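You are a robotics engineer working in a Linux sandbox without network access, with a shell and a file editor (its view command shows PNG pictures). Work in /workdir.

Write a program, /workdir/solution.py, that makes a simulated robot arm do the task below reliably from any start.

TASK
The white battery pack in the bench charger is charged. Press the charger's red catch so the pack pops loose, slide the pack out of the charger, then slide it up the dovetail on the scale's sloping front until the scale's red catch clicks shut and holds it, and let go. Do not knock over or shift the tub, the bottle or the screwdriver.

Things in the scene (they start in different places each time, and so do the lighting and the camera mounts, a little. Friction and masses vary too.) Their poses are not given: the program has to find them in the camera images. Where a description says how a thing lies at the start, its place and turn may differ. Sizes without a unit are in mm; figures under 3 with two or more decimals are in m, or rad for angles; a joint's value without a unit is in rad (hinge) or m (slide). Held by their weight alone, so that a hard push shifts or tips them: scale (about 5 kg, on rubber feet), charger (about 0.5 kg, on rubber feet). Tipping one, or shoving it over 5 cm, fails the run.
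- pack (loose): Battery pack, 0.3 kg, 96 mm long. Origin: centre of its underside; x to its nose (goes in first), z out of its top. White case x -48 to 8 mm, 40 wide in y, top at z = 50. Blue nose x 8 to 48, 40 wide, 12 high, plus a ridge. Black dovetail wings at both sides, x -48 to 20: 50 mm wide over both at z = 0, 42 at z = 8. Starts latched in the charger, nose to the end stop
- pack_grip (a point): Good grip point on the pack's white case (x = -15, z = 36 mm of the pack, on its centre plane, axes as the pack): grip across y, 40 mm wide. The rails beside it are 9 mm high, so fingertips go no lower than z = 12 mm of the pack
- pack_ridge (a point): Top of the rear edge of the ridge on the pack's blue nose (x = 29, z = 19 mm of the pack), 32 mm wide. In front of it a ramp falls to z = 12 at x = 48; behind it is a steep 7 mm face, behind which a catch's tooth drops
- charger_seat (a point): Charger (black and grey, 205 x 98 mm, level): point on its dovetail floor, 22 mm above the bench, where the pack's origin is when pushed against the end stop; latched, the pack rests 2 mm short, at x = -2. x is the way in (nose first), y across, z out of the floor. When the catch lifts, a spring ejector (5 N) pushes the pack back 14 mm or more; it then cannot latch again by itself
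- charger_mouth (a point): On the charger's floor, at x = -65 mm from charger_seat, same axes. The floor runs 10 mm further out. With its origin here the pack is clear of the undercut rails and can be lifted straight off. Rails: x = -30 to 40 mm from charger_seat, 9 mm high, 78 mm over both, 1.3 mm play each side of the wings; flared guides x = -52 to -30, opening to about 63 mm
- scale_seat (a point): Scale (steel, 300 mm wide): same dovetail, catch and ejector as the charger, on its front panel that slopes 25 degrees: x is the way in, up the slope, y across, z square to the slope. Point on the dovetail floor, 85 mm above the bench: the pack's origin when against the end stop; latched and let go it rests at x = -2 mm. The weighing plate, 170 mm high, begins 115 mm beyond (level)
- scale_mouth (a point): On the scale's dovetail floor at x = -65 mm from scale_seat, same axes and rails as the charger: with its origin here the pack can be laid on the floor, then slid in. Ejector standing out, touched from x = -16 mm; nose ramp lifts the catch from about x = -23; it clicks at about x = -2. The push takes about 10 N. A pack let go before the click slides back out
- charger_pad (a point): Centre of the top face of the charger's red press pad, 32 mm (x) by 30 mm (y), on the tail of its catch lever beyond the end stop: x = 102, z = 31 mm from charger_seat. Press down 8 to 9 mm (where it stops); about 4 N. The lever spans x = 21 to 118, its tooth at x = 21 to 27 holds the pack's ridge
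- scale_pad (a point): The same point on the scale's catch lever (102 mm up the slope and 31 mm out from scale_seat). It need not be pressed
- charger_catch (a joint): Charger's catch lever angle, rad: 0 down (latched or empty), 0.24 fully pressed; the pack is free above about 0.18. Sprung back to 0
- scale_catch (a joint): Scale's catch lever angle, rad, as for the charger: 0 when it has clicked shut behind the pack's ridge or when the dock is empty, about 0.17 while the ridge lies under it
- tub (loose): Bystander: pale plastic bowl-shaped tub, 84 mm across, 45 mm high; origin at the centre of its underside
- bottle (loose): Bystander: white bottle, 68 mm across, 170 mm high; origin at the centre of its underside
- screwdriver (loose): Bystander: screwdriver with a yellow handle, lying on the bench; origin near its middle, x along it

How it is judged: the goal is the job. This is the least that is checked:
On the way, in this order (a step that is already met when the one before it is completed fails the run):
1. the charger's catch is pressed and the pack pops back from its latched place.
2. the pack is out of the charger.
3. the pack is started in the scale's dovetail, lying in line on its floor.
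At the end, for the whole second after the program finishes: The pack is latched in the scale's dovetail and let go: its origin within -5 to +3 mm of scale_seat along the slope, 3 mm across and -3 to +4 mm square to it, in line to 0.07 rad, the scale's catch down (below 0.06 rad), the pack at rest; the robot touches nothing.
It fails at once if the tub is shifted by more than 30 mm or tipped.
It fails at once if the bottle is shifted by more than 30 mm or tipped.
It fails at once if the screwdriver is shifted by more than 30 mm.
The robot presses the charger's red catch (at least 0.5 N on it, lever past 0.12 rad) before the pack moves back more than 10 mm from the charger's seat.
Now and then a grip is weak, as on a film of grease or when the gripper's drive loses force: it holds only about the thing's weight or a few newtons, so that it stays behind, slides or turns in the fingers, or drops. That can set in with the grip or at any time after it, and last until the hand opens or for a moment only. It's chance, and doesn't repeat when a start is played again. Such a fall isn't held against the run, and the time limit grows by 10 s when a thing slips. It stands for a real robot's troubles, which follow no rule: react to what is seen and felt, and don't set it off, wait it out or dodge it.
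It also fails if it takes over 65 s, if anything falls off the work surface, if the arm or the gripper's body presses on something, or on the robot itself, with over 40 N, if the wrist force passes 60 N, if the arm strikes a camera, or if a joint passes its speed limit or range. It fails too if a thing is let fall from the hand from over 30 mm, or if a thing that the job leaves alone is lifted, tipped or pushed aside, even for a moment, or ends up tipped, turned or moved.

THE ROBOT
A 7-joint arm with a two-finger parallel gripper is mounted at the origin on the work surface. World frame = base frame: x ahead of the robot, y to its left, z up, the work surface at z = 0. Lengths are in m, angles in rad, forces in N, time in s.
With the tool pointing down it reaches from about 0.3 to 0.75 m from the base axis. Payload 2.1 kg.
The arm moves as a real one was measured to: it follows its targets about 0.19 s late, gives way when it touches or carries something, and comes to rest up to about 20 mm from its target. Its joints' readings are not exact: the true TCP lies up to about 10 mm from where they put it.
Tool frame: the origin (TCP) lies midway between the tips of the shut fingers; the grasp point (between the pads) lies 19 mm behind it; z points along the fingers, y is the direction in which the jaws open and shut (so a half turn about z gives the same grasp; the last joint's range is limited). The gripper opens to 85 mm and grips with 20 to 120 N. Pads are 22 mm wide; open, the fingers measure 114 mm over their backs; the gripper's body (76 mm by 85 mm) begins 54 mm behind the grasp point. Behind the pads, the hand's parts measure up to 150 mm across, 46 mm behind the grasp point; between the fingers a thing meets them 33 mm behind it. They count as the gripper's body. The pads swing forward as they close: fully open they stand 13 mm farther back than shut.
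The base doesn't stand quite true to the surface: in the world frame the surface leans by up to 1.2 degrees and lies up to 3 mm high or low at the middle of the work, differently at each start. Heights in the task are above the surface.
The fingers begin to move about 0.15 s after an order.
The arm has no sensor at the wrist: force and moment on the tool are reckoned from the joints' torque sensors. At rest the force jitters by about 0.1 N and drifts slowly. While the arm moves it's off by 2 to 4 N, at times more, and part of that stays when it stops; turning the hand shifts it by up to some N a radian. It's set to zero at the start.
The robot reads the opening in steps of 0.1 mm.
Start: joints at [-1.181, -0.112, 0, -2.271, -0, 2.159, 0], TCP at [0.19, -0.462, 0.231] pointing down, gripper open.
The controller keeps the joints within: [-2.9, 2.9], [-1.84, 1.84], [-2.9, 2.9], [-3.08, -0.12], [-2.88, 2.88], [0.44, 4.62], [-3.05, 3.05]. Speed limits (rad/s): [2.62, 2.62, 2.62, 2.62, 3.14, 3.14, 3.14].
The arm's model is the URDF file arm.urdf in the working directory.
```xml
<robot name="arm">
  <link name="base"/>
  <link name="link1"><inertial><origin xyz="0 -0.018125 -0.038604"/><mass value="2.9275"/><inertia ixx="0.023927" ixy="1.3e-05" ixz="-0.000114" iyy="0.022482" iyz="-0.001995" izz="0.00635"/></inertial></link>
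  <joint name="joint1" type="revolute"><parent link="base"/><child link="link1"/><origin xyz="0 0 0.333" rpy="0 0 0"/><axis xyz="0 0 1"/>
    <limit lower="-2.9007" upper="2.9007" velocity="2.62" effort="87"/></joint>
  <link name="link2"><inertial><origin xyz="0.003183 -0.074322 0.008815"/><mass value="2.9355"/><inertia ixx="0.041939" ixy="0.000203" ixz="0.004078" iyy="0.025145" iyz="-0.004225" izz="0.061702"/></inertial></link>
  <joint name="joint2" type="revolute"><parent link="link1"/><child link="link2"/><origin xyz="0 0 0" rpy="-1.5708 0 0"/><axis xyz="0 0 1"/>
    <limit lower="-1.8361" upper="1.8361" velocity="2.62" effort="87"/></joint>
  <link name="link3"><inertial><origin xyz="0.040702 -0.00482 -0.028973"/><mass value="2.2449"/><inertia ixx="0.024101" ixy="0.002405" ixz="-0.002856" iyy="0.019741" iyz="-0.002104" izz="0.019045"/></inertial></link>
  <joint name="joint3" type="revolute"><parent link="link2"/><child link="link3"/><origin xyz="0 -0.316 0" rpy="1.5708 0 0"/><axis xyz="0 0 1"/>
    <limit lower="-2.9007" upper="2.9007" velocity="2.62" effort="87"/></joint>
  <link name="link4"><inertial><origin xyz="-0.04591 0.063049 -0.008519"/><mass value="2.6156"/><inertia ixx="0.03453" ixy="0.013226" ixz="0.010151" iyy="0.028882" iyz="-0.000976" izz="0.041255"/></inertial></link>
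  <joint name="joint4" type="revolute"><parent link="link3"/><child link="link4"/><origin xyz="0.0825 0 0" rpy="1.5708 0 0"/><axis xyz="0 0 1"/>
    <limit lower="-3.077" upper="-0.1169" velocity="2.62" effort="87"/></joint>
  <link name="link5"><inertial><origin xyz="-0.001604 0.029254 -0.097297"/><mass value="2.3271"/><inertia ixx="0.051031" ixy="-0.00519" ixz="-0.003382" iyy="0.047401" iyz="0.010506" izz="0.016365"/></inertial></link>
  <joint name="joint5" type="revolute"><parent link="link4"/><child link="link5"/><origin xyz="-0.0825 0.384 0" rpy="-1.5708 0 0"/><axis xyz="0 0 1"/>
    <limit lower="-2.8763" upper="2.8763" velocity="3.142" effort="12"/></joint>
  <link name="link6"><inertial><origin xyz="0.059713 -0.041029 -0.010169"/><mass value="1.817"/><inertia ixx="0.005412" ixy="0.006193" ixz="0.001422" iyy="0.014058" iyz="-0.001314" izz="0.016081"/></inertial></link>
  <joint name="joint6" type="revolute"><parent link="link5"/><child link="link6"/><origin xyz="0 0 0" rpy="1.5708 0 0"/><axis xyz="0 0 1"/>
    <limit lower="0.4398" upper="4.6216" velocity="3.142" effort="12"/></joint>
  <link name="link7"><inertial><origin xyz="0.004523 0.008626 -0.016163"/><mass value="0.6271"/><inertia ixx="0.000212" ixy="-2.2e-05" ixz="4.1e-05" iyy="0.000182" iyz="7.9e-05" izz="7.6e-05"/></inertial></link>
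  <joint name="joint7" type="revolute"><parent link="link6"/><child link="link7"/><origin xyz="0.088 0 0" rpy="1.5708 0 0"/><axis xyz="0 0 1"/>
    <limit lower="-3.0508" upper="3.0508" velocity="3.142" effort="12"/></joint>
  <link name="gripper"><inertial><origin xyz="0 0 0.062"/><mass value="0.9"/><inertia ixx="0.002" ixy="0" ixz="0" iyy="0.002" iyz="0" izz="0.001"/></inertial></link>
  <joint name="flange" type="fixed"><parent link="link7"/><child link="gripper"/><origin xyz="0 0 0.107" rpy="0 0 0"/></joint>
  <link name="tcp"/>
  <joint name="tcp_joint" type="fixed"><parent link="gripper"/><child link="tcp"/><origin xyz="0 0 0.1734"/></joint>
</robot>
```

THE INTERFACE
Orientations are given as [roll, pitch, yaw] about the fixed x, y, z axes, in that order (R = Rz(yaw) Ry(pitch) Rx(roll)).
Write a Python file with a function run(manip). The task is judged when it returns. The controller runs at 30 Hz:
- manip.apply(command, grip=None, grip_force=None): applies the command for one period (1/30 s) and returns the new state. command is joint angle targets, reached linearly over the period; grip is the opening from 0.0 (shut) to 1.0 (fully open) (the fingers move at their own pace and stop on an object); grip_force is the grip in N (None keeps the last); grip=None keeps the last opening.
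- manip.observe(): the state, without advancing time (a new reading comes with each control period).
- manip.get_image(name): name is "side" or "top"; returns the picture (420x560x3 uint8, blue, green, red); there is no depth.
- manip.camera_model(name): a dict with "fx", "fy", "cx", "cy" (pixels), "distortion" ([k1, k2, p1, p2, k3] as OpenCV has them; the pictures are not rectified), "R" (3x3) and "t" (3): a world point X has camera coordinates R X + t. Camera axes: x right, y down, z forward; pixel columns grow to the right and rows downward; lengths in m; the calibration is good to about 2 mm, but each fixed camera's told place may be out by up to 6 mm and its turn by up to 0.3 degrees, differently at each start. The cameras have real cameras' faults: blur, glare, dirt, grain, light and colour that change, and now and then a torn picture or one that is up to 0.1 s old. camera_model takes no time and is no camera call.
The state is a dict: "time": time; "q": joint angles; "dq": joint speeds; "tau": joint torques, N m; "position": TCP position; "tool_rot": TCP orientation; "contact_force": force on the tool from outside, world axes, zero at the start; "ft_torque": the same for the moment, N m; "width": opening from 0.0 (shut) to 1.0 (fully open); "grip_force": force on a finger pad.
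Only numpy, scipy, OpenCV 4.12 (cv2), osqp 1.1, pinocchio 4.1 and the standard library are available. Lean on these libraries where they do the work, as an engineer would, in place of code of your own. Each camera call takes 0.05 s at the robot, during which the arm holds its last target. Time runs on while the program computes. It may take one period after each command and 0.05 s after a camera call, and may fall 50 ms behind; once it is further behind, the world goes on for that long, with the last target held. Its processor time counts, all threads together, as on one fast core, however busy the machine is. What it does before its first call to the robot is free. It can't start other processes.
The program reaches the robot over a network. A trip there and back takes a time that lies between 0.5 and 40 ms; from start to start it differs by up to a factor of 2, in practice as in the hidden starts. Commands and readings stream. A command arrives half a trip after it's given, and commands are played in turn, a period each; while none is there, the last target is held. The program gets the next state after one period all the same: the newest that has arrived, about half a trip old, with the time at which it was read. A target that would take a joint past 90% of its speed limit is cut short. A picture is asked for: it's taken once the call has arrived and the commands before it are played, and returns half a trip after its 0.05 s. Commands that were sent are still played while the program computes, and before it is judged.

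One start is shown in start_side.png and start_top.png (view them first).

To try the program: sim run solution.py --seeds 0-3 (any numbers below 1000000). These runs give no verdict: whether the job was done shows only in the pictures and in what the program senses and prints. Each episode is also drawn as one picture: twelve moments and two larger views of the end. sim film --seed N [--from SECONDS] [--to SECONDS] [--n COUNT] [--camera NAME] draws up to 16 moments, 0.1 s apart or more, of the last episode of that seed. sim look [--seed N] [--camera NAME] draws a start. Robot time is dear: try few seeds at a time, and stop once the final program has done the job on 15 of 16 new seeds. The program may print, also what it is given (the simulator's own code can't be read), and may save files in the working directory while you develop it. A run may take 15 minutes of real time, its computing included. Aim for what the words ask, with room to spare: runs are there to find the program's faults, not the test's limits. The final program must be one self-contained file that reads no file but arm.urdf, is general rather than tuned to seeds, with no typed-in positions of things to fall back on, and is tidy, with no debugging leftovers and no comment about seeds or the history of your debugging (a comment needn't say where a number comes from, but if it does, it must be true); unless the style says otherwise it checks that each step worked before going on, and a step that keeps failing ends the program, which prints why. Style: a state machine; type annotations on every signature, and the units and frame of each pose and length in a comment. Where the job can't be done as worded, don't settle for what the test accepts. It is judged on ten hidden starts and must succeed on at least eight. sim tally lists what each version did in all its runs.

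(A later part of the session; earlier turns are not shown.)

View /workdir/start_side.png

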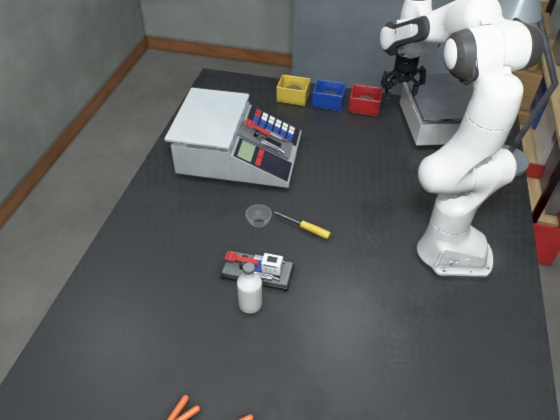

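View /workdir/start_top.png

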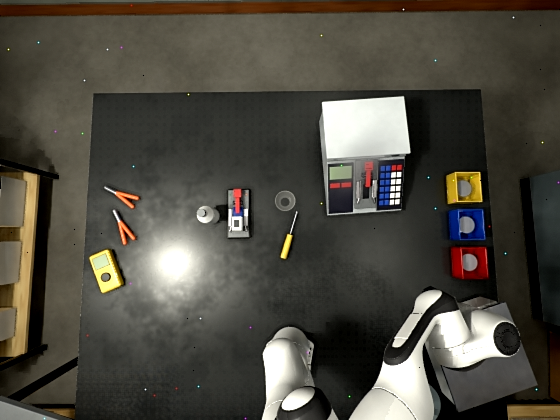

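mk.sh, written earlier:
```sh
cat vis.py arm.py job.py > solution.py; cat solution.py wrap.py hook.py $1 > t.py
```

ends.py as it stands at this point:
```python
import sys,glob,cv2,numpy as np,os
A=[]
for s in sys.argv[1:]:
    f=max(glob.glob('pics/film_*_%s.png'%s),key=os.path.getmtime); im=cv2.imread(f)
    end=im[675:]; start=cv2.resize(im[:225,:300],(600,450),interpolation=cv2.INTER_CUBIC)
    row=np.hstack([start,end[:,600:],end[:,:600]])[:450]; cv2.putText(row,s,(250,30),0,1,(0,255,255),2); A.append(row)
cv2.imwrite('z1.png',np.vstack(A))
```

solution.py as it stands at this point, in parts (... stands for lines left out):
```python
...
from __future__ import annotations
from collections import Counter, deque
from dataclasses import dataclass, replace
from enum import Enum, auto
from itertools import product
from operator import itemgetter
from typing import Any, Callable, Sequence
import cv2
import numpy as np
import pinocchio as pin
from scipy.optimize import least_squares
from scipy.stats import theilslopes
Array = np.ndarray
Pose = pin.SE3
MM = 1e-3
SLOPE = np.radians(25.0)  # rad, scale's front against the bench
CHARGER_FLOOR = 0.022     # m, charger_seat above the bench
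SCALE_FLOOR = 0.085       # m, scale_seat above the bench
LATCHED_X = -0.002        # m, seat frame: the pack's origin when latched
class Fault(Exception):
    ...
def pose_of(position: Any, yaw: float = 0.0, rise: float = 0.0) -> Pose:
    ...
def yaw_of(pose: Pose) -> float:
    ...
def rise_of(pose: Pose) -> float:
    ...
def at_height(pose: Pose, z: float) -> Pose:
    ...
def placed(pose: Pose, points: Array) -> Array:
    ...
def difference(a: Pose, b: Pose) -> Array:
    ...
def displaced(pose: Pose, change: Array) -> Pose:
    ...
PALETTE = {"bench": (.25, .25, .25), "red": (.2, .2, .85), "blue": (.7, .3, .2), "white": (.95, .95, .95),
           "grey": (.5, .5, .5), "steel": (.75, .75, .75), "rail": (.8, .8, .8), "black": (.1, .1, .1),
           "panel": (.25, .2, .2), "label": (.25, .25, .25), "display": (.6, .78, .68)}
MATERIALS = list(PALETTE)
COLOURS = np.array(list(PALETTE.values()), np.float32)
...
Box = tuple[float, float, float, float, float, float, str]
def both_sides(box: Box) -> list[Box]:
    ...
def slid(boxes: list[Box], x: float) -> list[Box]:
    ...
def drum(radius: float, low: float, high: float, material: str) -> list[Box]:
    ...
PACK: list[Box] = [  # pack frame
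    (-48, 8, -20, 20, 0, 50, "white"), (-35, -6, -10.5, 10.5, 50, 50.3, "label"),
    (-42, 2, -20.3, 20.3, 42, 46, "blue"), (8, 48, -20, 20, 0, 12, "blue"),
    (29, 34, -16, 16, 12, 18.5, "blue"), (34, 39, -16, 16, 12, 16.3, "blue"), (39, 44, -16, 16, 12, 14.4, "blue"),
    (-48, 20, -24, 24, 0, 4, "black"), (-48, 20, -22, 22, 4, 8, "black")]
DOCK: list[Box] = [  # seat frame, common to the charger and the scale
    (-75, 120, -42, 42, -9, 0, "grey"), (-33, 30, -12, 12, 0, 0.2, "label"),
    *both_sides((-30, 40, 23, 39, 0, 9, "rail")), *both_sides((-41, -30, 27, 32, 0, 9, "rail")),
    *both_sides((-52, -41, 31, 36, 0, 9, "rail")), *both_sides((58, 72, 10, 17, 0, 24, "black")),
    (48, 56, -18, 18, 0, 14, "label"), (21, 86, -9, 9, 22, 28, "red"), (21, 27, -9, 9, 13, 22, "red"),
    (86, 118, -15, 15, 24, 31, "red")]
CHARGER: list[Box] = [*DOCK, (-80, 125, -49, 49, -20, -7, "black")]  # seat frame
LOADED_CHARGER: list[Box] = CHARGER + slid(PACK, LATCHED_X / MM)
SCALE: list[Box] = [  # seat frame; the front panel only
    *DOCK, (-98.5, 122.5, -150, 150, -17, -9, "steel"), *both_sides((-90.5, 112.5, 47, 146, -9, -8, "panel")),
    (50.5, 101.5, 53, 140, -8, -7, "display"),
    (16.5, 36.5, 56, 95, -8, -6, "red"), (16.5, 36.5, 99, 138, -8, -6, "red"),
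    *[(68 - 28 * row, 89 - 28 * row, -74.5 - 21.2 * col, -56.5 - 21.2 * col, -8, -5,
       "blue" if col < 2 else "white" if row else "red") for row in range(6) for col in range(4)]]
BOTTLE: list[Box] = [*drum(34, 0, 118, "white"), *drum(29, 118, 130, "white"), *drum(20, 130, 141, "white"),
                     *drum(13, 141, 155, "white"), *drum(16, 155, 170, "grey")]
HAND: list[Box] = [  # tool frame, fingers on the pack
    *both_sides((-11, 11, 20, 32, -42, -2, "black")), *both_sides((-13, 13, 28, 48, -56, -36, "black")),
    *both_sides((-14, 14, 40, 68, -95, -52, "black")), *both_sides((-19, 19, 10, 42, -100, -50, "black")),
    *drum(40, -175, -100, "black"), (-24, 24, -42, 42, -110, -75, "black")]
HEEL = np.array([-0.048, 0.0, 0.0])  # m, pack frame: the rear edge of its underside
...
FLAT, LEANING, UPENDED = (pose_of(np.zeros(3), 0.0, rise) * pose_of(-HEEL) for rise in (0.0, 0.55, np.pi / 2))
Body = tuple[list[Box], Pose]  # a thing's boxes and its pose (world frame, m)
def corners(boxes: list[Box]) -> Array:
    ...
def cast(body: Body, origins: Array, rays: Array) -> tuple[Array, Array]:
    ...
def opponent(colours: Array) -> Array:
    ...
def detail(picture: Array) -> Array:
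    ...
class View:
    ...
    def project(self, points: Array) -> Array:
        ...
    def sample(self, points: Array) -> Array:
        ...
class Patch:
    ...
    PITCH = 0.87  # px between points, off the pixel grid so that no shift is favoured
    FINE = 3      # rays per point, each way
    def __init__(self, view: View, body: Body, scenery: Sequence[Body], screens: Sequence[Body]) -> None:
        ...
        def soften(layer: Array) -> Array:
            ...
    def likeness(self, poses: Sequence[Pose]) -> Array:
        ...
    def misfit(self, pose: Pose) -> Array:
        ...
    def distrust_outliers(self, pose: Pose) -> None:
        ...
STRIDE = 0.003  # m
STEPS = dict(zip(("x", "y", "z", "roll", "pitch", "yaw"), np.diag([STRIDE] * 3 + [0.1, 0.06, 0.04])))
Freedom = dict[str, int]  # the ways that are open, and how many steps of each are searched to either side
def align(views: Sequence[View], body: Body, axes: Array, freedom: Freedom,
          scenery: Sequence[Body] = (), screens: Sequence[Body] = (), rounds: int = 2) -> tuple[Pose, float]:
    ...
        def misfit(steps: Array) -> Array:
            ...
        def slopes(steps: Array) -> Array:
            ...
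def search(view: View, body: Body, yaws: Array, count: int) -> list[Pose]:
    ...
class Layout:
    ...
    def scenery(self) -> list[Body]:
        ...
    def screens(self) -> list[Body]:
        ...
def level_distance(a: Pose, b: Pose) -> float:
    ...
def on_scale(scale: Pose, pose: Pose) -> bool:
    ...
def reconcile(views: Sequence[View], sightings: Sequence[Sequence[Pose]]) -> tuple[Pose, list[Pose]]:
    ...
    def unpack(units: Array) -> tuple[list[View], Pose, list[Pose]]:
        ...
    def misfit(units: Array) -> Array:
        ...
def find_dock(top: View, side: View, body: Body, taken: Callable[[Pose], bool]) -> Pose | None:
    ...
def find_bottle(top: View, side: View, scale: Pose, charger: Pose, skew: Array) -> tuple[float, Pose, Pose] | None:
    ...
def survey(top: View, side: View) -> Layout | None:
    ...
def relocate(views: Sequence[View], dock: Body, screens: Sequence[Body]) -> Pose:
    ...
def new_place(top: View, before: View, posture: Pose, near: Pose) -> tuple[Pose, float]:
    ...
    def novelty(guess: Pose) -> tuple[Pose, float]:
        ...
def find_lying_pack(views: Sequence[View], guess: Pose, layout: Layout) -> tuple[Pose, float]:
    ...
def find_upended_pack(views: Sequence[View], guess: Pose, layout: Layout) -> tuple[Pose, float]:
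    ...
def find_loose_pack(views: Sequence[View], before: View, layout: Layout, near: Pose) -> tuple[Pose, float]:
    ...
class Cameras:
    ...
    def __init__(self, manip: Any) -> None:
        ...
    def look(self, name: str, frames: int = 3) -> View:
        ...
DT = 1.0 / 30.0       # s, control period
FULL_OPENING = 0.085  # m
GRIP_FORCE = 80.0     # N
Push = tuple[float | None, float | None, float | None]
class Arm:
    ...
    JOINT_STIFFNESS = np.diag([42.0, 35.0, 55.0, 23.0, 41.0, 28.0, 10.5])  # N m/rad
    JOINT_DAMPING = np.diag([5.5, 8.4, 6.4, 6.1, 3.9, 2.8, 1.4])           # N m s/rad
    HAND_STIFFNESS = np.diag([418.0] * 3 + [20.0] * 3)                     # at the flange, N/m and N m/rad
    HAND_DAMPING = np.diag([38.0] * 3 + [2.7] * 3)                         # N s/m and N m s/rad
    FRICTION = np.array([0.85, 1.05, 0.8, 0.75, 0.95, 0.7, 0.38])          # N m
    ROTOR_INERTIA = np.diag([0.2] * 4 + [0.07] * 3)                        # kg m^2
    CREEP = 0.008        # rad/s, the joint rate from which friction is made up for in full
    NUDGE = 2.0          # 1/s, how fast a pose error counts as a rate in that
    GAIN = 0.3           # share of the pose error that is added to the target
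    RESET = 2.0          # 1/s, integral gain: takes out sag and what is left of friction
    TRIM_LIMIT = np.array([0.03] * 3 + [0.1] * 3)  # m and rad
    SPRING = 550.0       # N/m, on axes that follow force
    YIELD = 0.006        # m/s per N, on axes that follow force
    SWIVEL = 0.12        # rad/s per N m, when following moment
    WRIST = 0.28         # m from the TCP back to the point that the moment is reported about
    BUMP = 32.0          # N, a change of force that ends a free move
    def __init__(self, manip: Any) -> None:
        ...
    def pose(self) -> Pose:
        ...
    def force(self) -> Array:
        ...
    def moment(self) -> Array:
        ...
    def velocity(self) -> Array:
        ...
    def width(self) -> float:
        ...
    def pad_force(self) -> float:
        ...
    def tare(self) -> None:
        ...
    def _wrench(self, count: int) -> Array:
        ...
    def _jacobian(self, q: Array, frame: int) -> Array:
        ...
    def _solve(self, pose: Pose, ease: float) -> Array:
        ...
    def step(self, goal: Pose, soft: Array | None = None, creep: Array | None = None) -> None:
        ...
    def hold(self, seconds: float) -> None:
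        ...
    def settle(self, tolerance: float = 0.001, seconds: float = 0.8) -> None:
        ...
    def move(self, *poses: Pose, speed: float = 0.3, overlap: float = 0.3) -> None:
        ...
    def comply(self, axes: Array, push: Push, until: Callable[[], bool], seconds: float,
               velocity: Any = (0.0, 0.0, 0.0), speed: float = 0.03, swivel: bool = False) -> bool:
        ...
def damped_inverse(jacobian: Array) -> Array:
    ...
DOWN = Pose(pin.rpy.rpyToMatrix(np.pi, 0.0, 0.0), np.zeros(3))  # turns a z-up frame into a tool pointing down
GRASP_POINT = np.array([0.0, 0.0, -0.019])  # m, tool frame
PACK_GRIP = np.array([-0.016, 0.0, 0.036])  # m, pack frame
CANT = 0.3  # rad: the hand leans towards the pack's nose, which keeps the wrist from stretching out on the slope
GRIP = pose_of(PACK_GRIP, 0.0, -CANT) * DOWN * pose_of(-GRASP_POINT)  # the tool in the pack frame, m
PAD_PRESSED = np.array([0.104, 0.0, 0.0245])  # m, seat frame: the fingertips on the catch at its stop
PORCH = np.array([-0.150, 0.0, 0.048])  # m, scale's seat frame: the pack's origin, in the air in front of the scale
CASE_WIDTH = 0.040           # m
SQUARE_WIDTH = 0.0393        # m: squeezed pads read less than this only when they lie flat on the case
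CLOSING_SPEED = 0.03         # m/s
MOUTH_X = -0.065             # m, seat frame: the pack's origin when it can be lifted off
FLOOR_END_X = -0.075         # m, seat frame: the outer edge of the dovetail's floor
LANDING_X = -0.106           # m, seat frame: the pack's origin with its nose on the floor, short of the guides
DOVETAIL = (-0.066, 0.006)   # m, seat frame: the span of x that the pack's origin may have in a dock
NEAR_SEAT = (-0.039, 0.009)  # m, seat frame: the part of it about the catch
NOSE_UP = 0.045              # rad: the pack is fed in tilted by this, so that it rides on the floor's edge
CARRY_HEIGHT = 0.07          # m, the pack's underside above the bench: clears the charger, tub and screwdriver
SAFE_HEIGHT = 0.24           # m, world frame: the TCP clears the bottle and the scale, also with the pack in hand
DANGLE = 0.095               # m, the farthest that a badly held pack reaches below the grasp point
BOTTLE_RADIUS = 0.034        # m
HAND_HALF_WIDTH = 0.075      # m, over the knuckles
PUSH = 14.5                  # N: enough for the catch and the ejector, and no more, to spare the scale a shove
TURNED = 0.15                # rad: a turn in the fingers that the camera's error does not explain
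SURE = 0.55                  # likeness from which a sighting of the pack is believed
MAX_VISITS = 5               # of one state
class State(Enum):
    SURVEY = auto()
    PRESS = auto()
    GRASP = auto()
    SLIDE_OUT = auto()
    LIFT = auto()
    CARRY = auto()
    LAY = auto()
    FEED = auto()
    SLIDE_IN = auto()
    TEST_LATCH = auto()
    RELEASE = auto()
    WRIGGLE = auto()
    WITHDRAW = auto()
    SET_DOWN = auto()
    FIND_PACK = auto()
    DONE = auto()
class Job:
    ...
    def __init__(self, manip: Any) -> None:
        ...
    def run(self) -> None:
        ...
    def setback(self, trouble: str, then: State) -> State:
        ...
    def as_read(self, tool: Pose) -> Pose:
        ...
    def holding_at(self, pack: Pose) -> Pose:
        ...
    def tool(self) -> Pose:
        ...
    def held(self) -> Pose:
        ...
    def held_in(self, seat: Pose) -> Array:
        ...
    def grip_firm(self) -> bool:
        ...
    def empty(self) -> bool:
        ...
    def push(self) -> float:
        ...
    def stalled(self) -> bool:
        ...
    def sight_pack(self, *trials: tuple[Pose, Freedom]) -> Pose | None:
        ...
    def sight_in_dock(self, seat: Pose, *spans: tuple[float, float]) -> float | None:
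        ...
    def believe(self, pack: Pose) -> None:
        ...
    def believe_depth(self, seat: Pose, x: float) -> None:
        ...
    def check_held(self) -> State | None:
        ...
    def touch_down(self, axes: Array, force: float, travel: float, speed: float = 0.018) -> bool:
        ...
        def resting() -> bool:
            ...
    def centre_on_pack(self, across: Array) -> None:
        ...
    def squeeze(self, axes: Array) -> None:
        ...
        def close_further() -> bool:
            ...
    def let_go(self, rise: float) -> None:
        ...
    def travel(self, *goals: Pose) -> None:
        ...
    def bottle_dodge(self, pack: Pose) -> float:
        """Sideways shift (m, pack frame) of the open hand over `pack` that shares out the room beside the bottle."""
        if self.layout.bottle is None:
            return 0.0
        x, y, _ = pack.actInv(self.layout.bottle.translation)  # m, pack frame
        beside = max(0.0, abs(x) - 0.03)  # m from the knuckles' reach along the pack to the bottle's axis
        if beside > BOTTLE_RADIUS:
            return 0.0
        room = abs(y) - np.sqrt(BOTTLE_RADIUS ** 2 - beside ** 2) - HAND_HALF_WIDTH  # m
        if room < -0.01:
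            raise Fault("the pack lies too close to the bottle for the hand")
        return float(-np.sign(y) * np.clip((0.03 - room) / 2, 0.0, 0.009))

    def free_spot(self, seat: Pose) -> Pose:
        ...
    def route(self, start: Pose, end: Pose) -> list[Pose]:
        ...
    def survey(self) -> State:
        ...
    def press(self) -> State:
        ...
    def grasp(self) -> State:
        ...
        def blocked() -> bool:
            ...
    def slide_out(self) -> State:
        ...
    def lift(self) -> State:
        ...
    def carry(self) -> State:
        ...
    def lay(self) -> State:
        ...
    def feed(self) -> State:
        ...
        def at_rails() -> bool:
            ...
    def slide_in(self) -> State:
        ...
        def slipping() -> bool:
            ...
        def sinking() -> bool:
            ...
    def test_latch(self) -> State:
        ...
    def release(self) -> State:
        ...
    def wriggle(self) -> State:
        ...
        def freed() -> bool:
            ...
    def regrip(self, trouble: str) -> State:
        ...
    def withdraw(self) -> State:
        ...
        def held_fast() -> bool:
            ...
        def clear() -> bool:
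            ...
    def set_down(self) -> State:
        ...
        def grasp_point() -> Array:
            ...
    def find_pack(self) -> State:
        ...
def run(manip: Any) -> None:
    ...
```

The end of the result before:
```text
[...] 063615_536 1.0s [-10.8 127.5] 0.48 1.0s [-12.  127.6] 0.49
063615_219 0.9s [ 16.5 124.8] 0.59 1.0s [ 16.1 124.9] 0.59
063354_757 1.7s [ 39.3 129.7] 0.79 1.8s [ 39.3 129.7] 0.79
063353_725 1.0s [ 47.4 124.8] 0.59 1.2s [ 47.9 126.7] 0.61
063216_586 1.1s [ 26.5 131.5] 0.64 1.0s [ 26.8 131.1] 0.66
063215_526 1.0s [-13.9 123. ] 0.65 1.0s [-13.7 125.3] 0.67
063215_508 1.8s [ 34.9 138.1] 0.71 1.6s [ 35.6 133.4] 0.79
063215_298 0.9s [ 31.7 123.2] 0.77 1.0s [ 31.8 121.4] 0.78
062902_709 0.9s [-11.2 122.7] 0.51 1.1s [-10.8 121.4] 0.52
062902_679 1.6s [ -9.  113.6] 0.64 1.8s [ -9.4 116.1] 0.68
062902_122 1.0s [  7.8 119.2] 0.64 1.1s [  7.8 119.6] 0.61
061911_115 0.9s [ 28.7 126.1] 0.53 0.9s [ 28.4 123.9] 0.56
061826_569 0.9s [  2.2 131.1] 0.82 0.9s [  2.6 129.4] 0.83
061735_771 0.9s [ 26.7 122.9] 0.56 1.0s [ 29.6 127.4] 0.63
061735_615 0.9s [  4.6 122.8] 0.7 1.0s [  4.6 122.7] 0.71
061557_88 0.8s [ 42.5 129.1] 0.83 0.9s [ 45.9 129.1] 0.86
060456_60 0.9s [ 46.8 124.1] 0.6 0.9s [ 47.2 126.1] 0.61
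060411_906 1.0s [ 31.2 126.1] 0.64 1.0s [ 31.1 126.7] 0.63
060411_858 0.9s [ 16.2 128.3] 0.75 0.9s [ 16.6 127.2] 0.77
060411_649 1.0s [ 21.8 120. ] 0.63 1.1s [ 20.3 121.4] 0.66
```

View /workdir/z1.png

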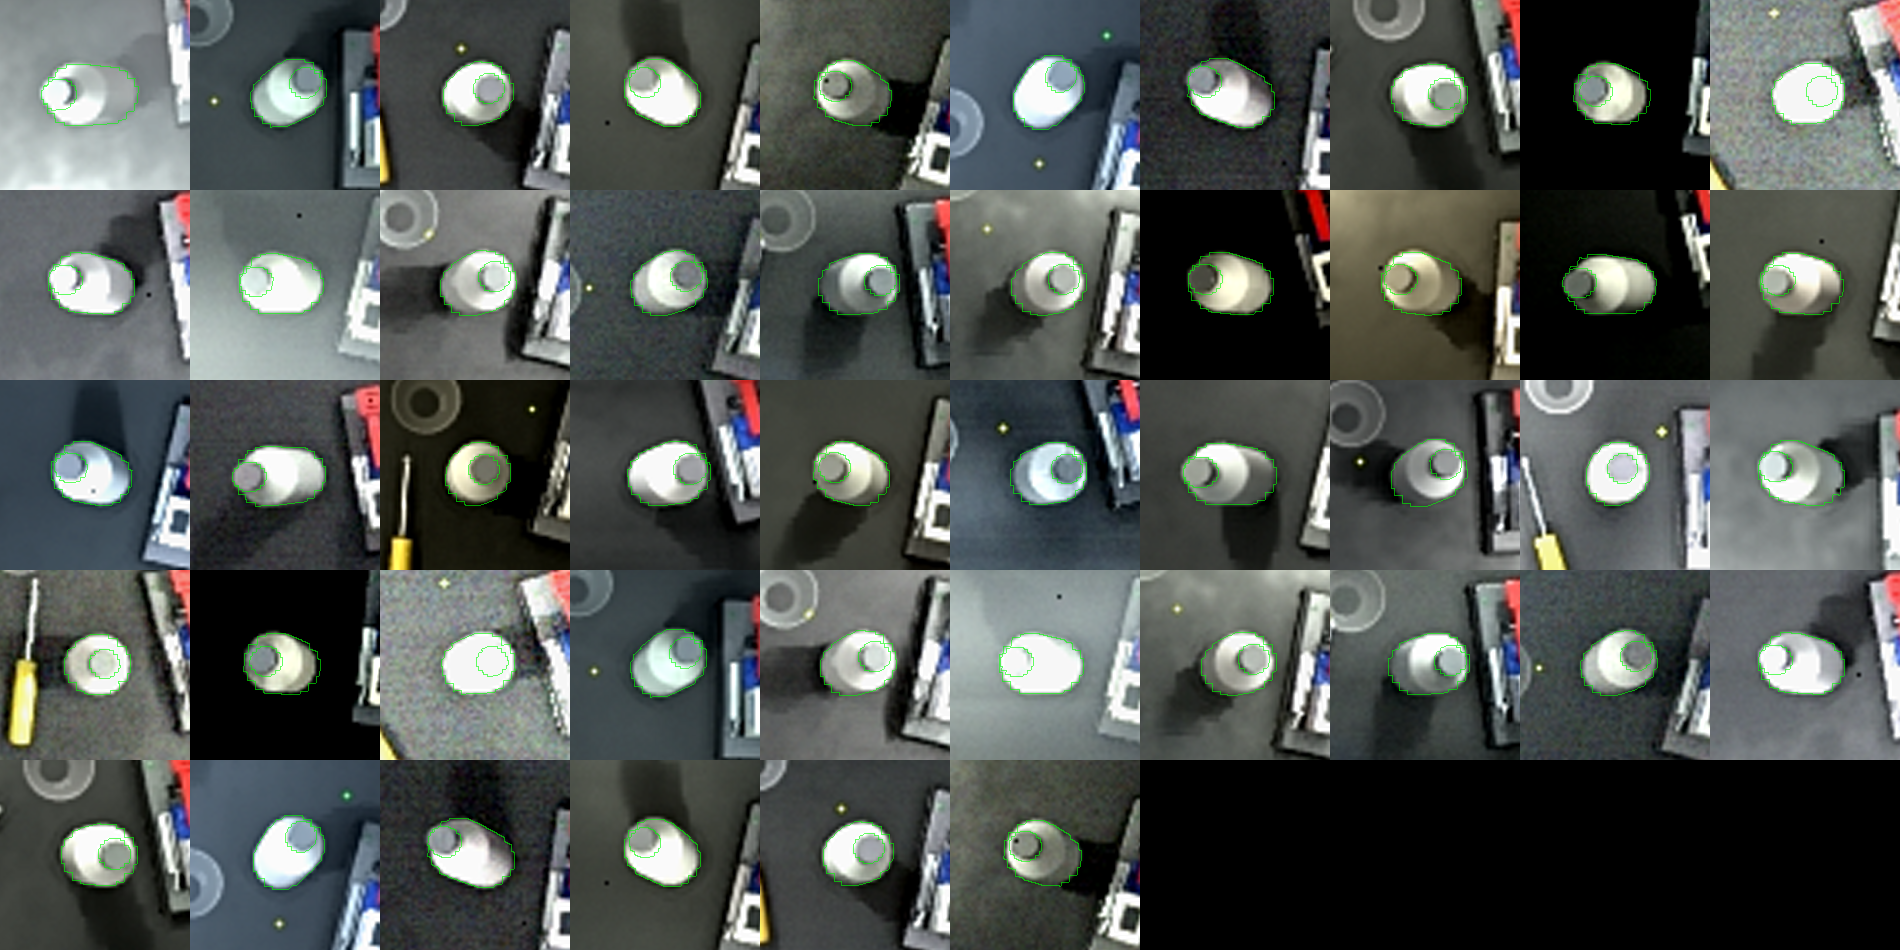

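```bash
cd /workdir; sed -i 's/        if room < -0.01:/        if room < -0.01 and self.layout.bottle_sure:/' job.py; sh mk.sh; awk 'length>120' solution.py; md5sum solution.py; sim run solution.py --seeds 111,200-202 | grep -v drawn
```

```text
d5016ba332df968bf6b881f0d4454c43  solution.py
seed 111: ran (33.17 s, 0.9 s of it while the program computed)
  peaks (forces smoothed over 0.04 s; joint_speed as a share of its limit): {'wrist_N': 15.69, 'joint_speed': 0.52}
  printed:
    The pack is latched in the scale.
seed 200: ran (33.47 s, 1.91 s of it while the program computed)
  peaks (forces smoothed over 0.04 s; joint_speed as a share of its limit): {'wrist_N': 14.91, 'joint_speed': 0.56}
  printed:
    The pack is latched in the scale.
seed 201: ran (31.67 s, 0.89 s of it while the program computed)
  peaks (forces smoothed over 0.04 s; joint_speed as a share of its limit): {'wrist_N': 13.06, 'joint_speed': 0.48}
  printed:
    The pack is latched in the scale.
seed 202: ran (32.78 s, 1.01 s of it while the program computed)
  peaks (forces smoothed over 0.04 s; joint_speed as a share of its limit): {'wrist_N': 15.84, 'joint_speed': 0.53}
  printed:
    The pack is latched in the scale.
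4 run
```

```bash
cd /workdir; sim run solution.py --seeds 203-206 | grep -v drawn
```

```text
seed 203: ran (32.37 s, 0.92 s of it while the program computed)
  peaks (forces smoothed over 0.04 s; joint_speed as a share of its limit): {'wrist_N': 14.46, 'joint_speed': 0.5}
  printed:
    The pack is latched in the scale.
seed 204: ran (32.32 s, 0.8 s of it while the program computed)
  peaks (forces smoothed over 0.04 s; joint_speed as a share of its limit): {'wrist_N': 13.67, 'joint_speed': 0.49}
  printed:
    The pack is latched in the scale.
seed 205: ran (32.12 s, 0.59 s of it while the program computed)
  peaks (forces smoothed over 0.04 s; joint_speed as a share of its limit): {'wrist_N': 14.98, 'joint_speed': 0.52}
  printed:
    The pack is latched in the scale.
seed 206: ran (32.33 s, 0.65 s of it while the program computed)
  peaks (forces smoothed over 0.04 s; joint_speed as a share of its limit): {'wrist_N': 14.77, 'joint_speed': 0.55}
  printed:
    The pack is latched in the scale.
4 run
```

```bash
cd /workdir; sim run solution.py --seeds 207-210 | grep -v drawn
```

```text
seed 207: ran (34.24 s, 1.3 s of it while the program computed)
  peaks (forces smoothed over 0.04 s; joint_speed as a share of its limit): {'wrist_N': 15.43, 'joint_speed': 0.48}
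  printed:
    26.7 s: the pack caught on a guide; next WRIGGLE
    The pack is latched in the scale.
seed 208: ran (32.92 s, 1.32 s of it while the program computed)
  peaks (forces smoothed over 0.04 s; joint_speed as a share of its limit): {'wrist_N': 14.27, 'joint_speed': 0.54}
  printed:
    The pack is latched in the scale.
seed 209: ran (32.77 s, 0.8 s of it while the program computed)
  peaks (forces smoothed over 0.04 s; joint_speed as a share of its limit): {'wrist_N': 13.64, 'joint_speed': 0.41}
  printed:
    The pack is latched in the scale.
seed 210: ran (32.12 s, 0.78 s of it while the program computed)
  peaks (forces smoothed over 0.04 s; joint_speed as a share of its limit): {'wrist_N': 22.77, 'joint_speed': 0.51}
  printed:
    The pack is latched in the scale.
4 run
```

```bash
cd /workdir; sim run solution.py --seeds 211-215 | grep -v drawn; sim tally | tail -8
cat > ends2.py <<'E'
import sys,glob,cv2,numpy as np,os
A=[]
for s in sys.argv[1:]:
    f=max(glob.glob('pics/film_*_%s.png'%s),key=os.path.getmtime); im=cv2.imread(f)
    end=im[675:1125,600:]; start=cv2.resize(im[:225,:300],(600,450),interpolation=cv2.INTER_CUBIC)
    row=np.hstack([start[60:420,60:460],end[60:420,60:460]]); cv2.putText(row,s,(10,30),0,1,(0,255,255),2); A.append(row)
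cv2.imwrite('z1.png',np.vstack([np.hstack(A[i:i+2]) for i in range(0,len(A),2)]))
E
python3 ends2.py 200 201 202 203 204 205 206 207; cp z1.png z2.png; python3 ends2.py 208 209 210 211 212 213 214 215
```

View /workdir/z2.png

View /workdir/z1.png

```text
seed 211: ran (32.39 s, 1.1 s of it while the program computed)
  peaks (forces smoothed over 0.04 s; joint_speed as a share of its limit): {'wrist_N': 16.15, 'joint_speed': 0.52}
  printed:
    The pack is latched in the scale.
seed 212: ran (31.54 s, 0.48 s of it while the program computed)
  peaks (forces smoothed over 0.04 s; joint_speed as a share of its limit): {'wrist_N': 13.38, 'joint_speed': 0.52}
  printed:
    The pack is latched in the scale.
seed 213: ran (32.96 s, 0.69 s of it while the program computed)
  peaks (forces smoothed over 0.04 s; joint_speed as a share of its limit): {'wrist_N': 15.25, 'joint_speed': 0.47}
  printed:
    The pack is latched in the scale.
seed 214: ran (34.92 s, 1.97 s of it while the program computed)
  peaks (forces smoothed over 0.04 s; joint_speed as a share of its limit): {'wrist_N': 15.33, 'joint_speed': 0.49}
  printed:
    The pack is latched in the scale.
seed 215: ran (33.57 s, 0.86 s of it while the program computed)
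  peaks (forces smoothed over 0.04 s; joint_speed as a share of its limit): {'wrist_N': 14.71, 'joint_speed': 0.5}
  printed:
    The pack is latched in the scale.
5 run
version 11, t.py: 4 runs, on seeds 19-22; peak wrist force 60 N, highest fall 20 mm, largest shift of a thing to be left alone 0 mm
version 12, t.py: 4 runs, on seeds 22-25; peak wrist force 23 N, highest fall 34 mm, largest shift of a thing to be left alone 0 mm
version 13, t.py: 4 runs, on seeds 22-25; peak wrist force 39 N, highest fall 10 mm, largest shift of a thing to be left alone 0 mm
version 14, t.py: 2 runs, on seeds 25-26; peak wrist force 14 N, highest fall 8 mm, largest shift of a thing to be left alone 0 mm
version 15, t.py: 1 runs, on seeds 26; peak wrist force 16 N, highest fall 7 mm, largest shift of a thing to be left alone 0 mm
version 16, t.py: 4 runs, on seeds 26-29; peak wrist force 16 N, highest fall 0 mm, largest shift of a thing to be left alone 0 mm
version 17, solution.py: 12 runs, on seeds 100-111; peak wrist force 16 N, highest fall 0 mm, largest shift of a thing to be left alone 0 mm
version 18, solution.py as it stands: 17 runs, on seeds 111,200-215; peak wrist force 23 N, highest fall 0 mm, largest shift of a thing to be left alone 0 mm
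```

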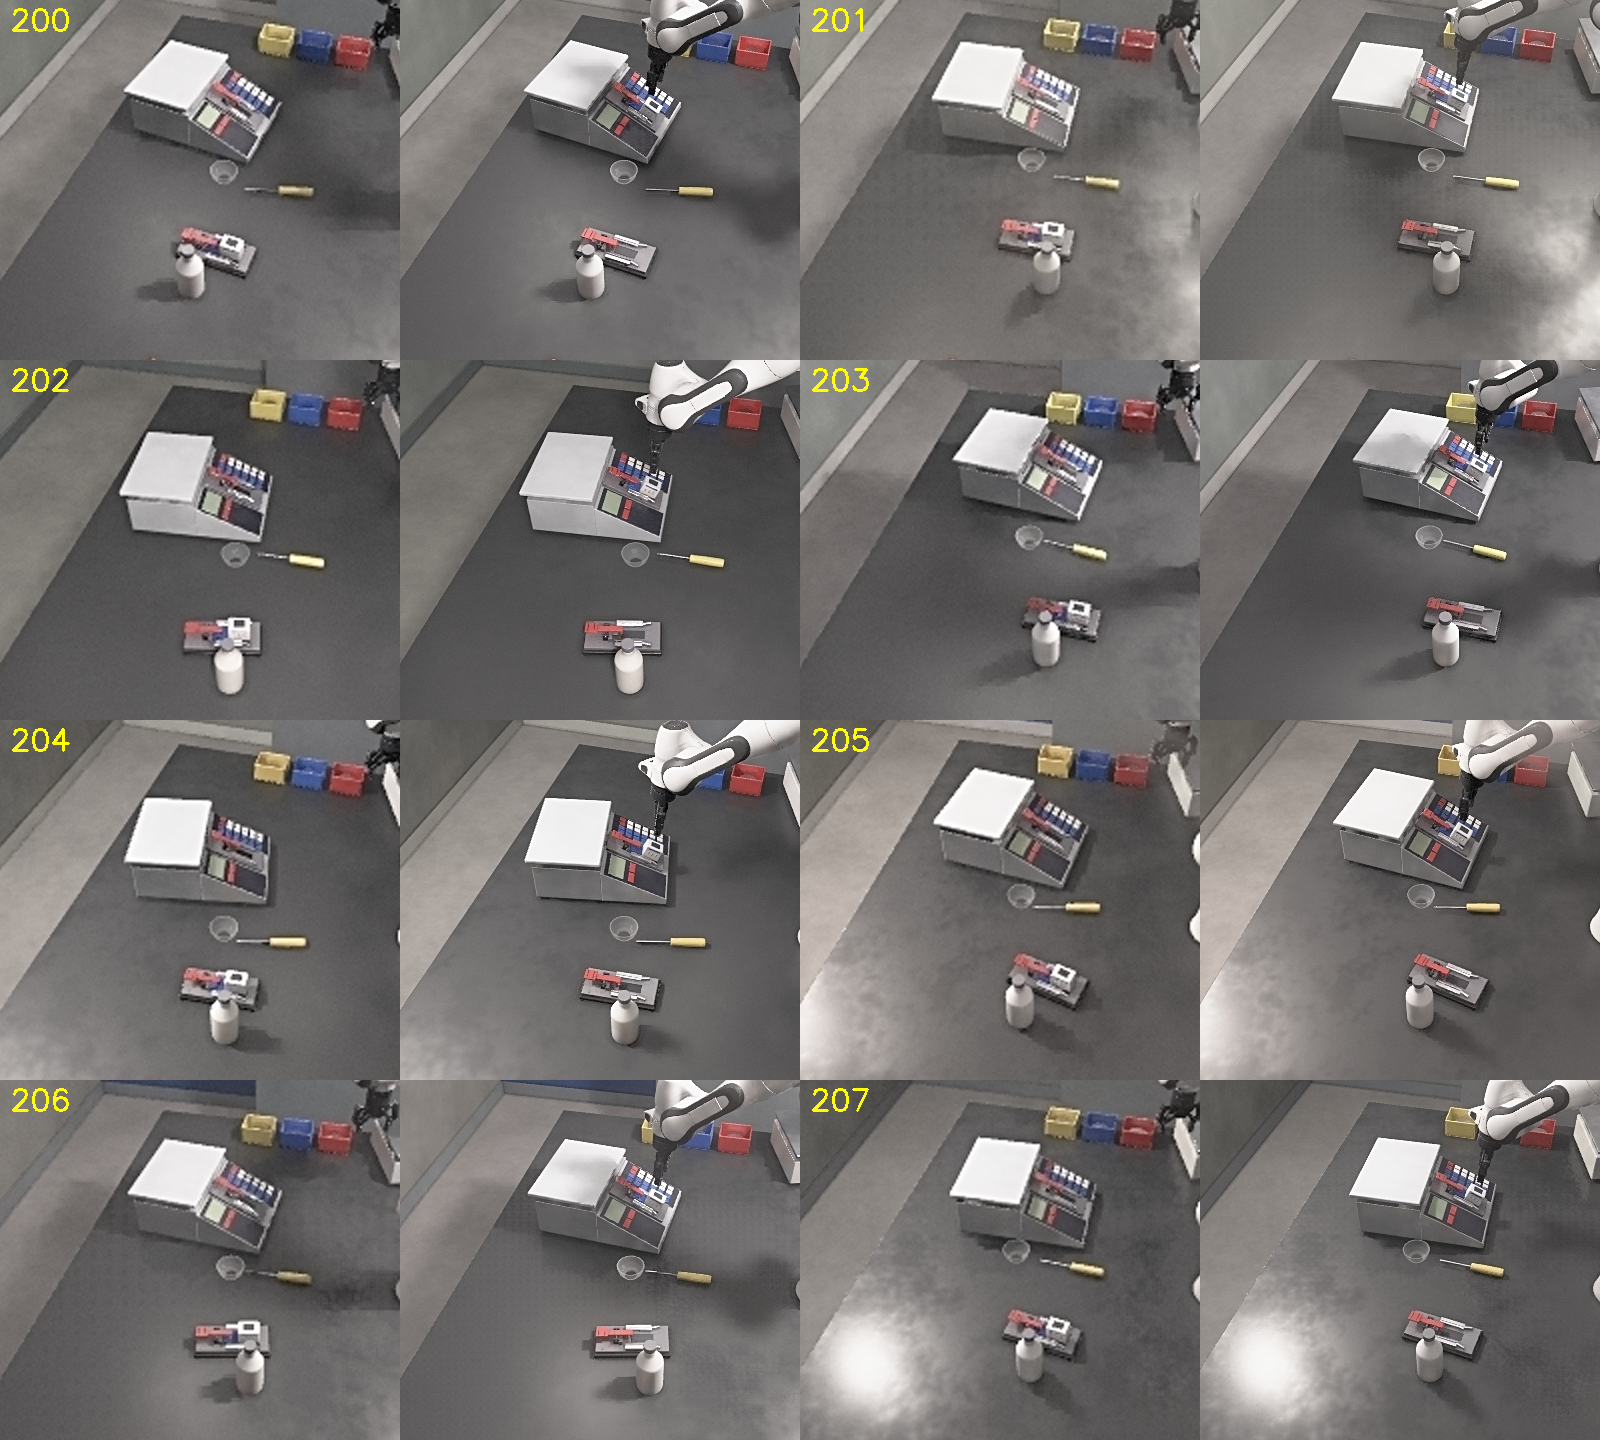

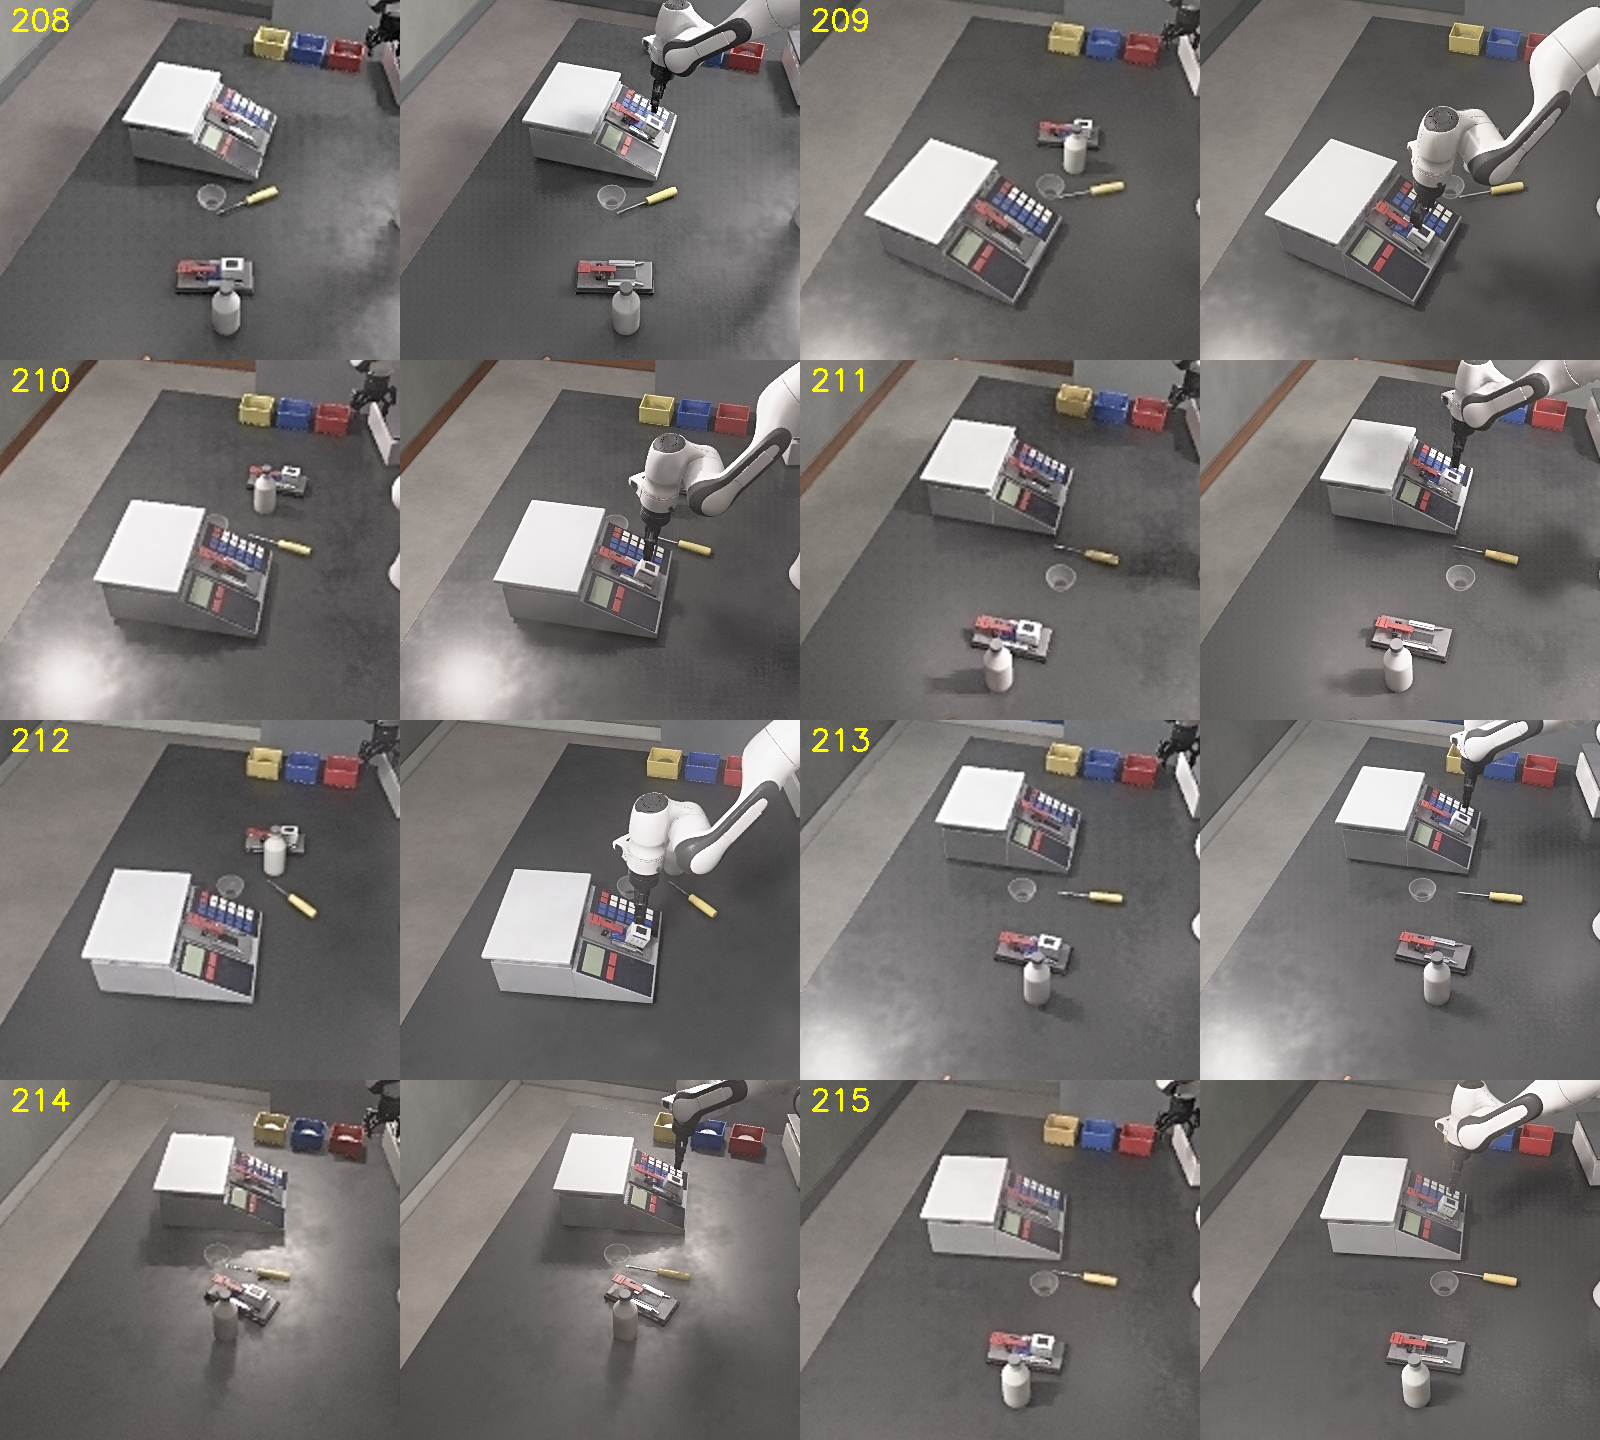

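```bash
cd /workdir; md5sum solution.py; wc -l solution.py; grep -n -i -E "seed|debug|todo|open\(|pickle|print\(|urdf" solution.py; head -28 solution.py
```

```text
d5016ba332df968bf6b881f0d4454c43  solution.py
1358 solution.py
559:        self.model = pin.buildModelFromUrdf("arm.urdf")
813:        print(f"{self.arm.state['time']:.1f} s: {trouble}; next {then.name}")
1356:        print(f"Stopped: {fault}")
1358:        print("The pack is latched in the scale.")
"""Move the battery pack from the bench charger into the scale's dovetail.

Box models of the docks are fitted to both cameras; touch then settles what the cameras and the joint readings
leave open, and the side camera checks the pack after each step. `Job` is the state machine.

Units are m, rad, N and s unless a comment says mm. The world frame is the robot's base frame. A seat frame has
x the way in, y across and z out of the dovetail's floor. In `pose * pose_of(offset)` the offset is in the frame
of that pose.
"""
from __future__ import annotations

from collections import Counter, deque
from dataclasses import dataclass, replace
from enum import Enum, auto
from itertools import product
from operator import itemgetter
from typing import Any, Callable, Sequence

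import cv2
import numpy as np
import pinocchio as pin
from scipy.optimize import least_squares
from scipy.stats import theilslopes

Array = np.ndarray
Pose = pin.SE3
MM = 1e-3
SLOPE = np.radians(25.0)  # rad, scale's front against the bench
```

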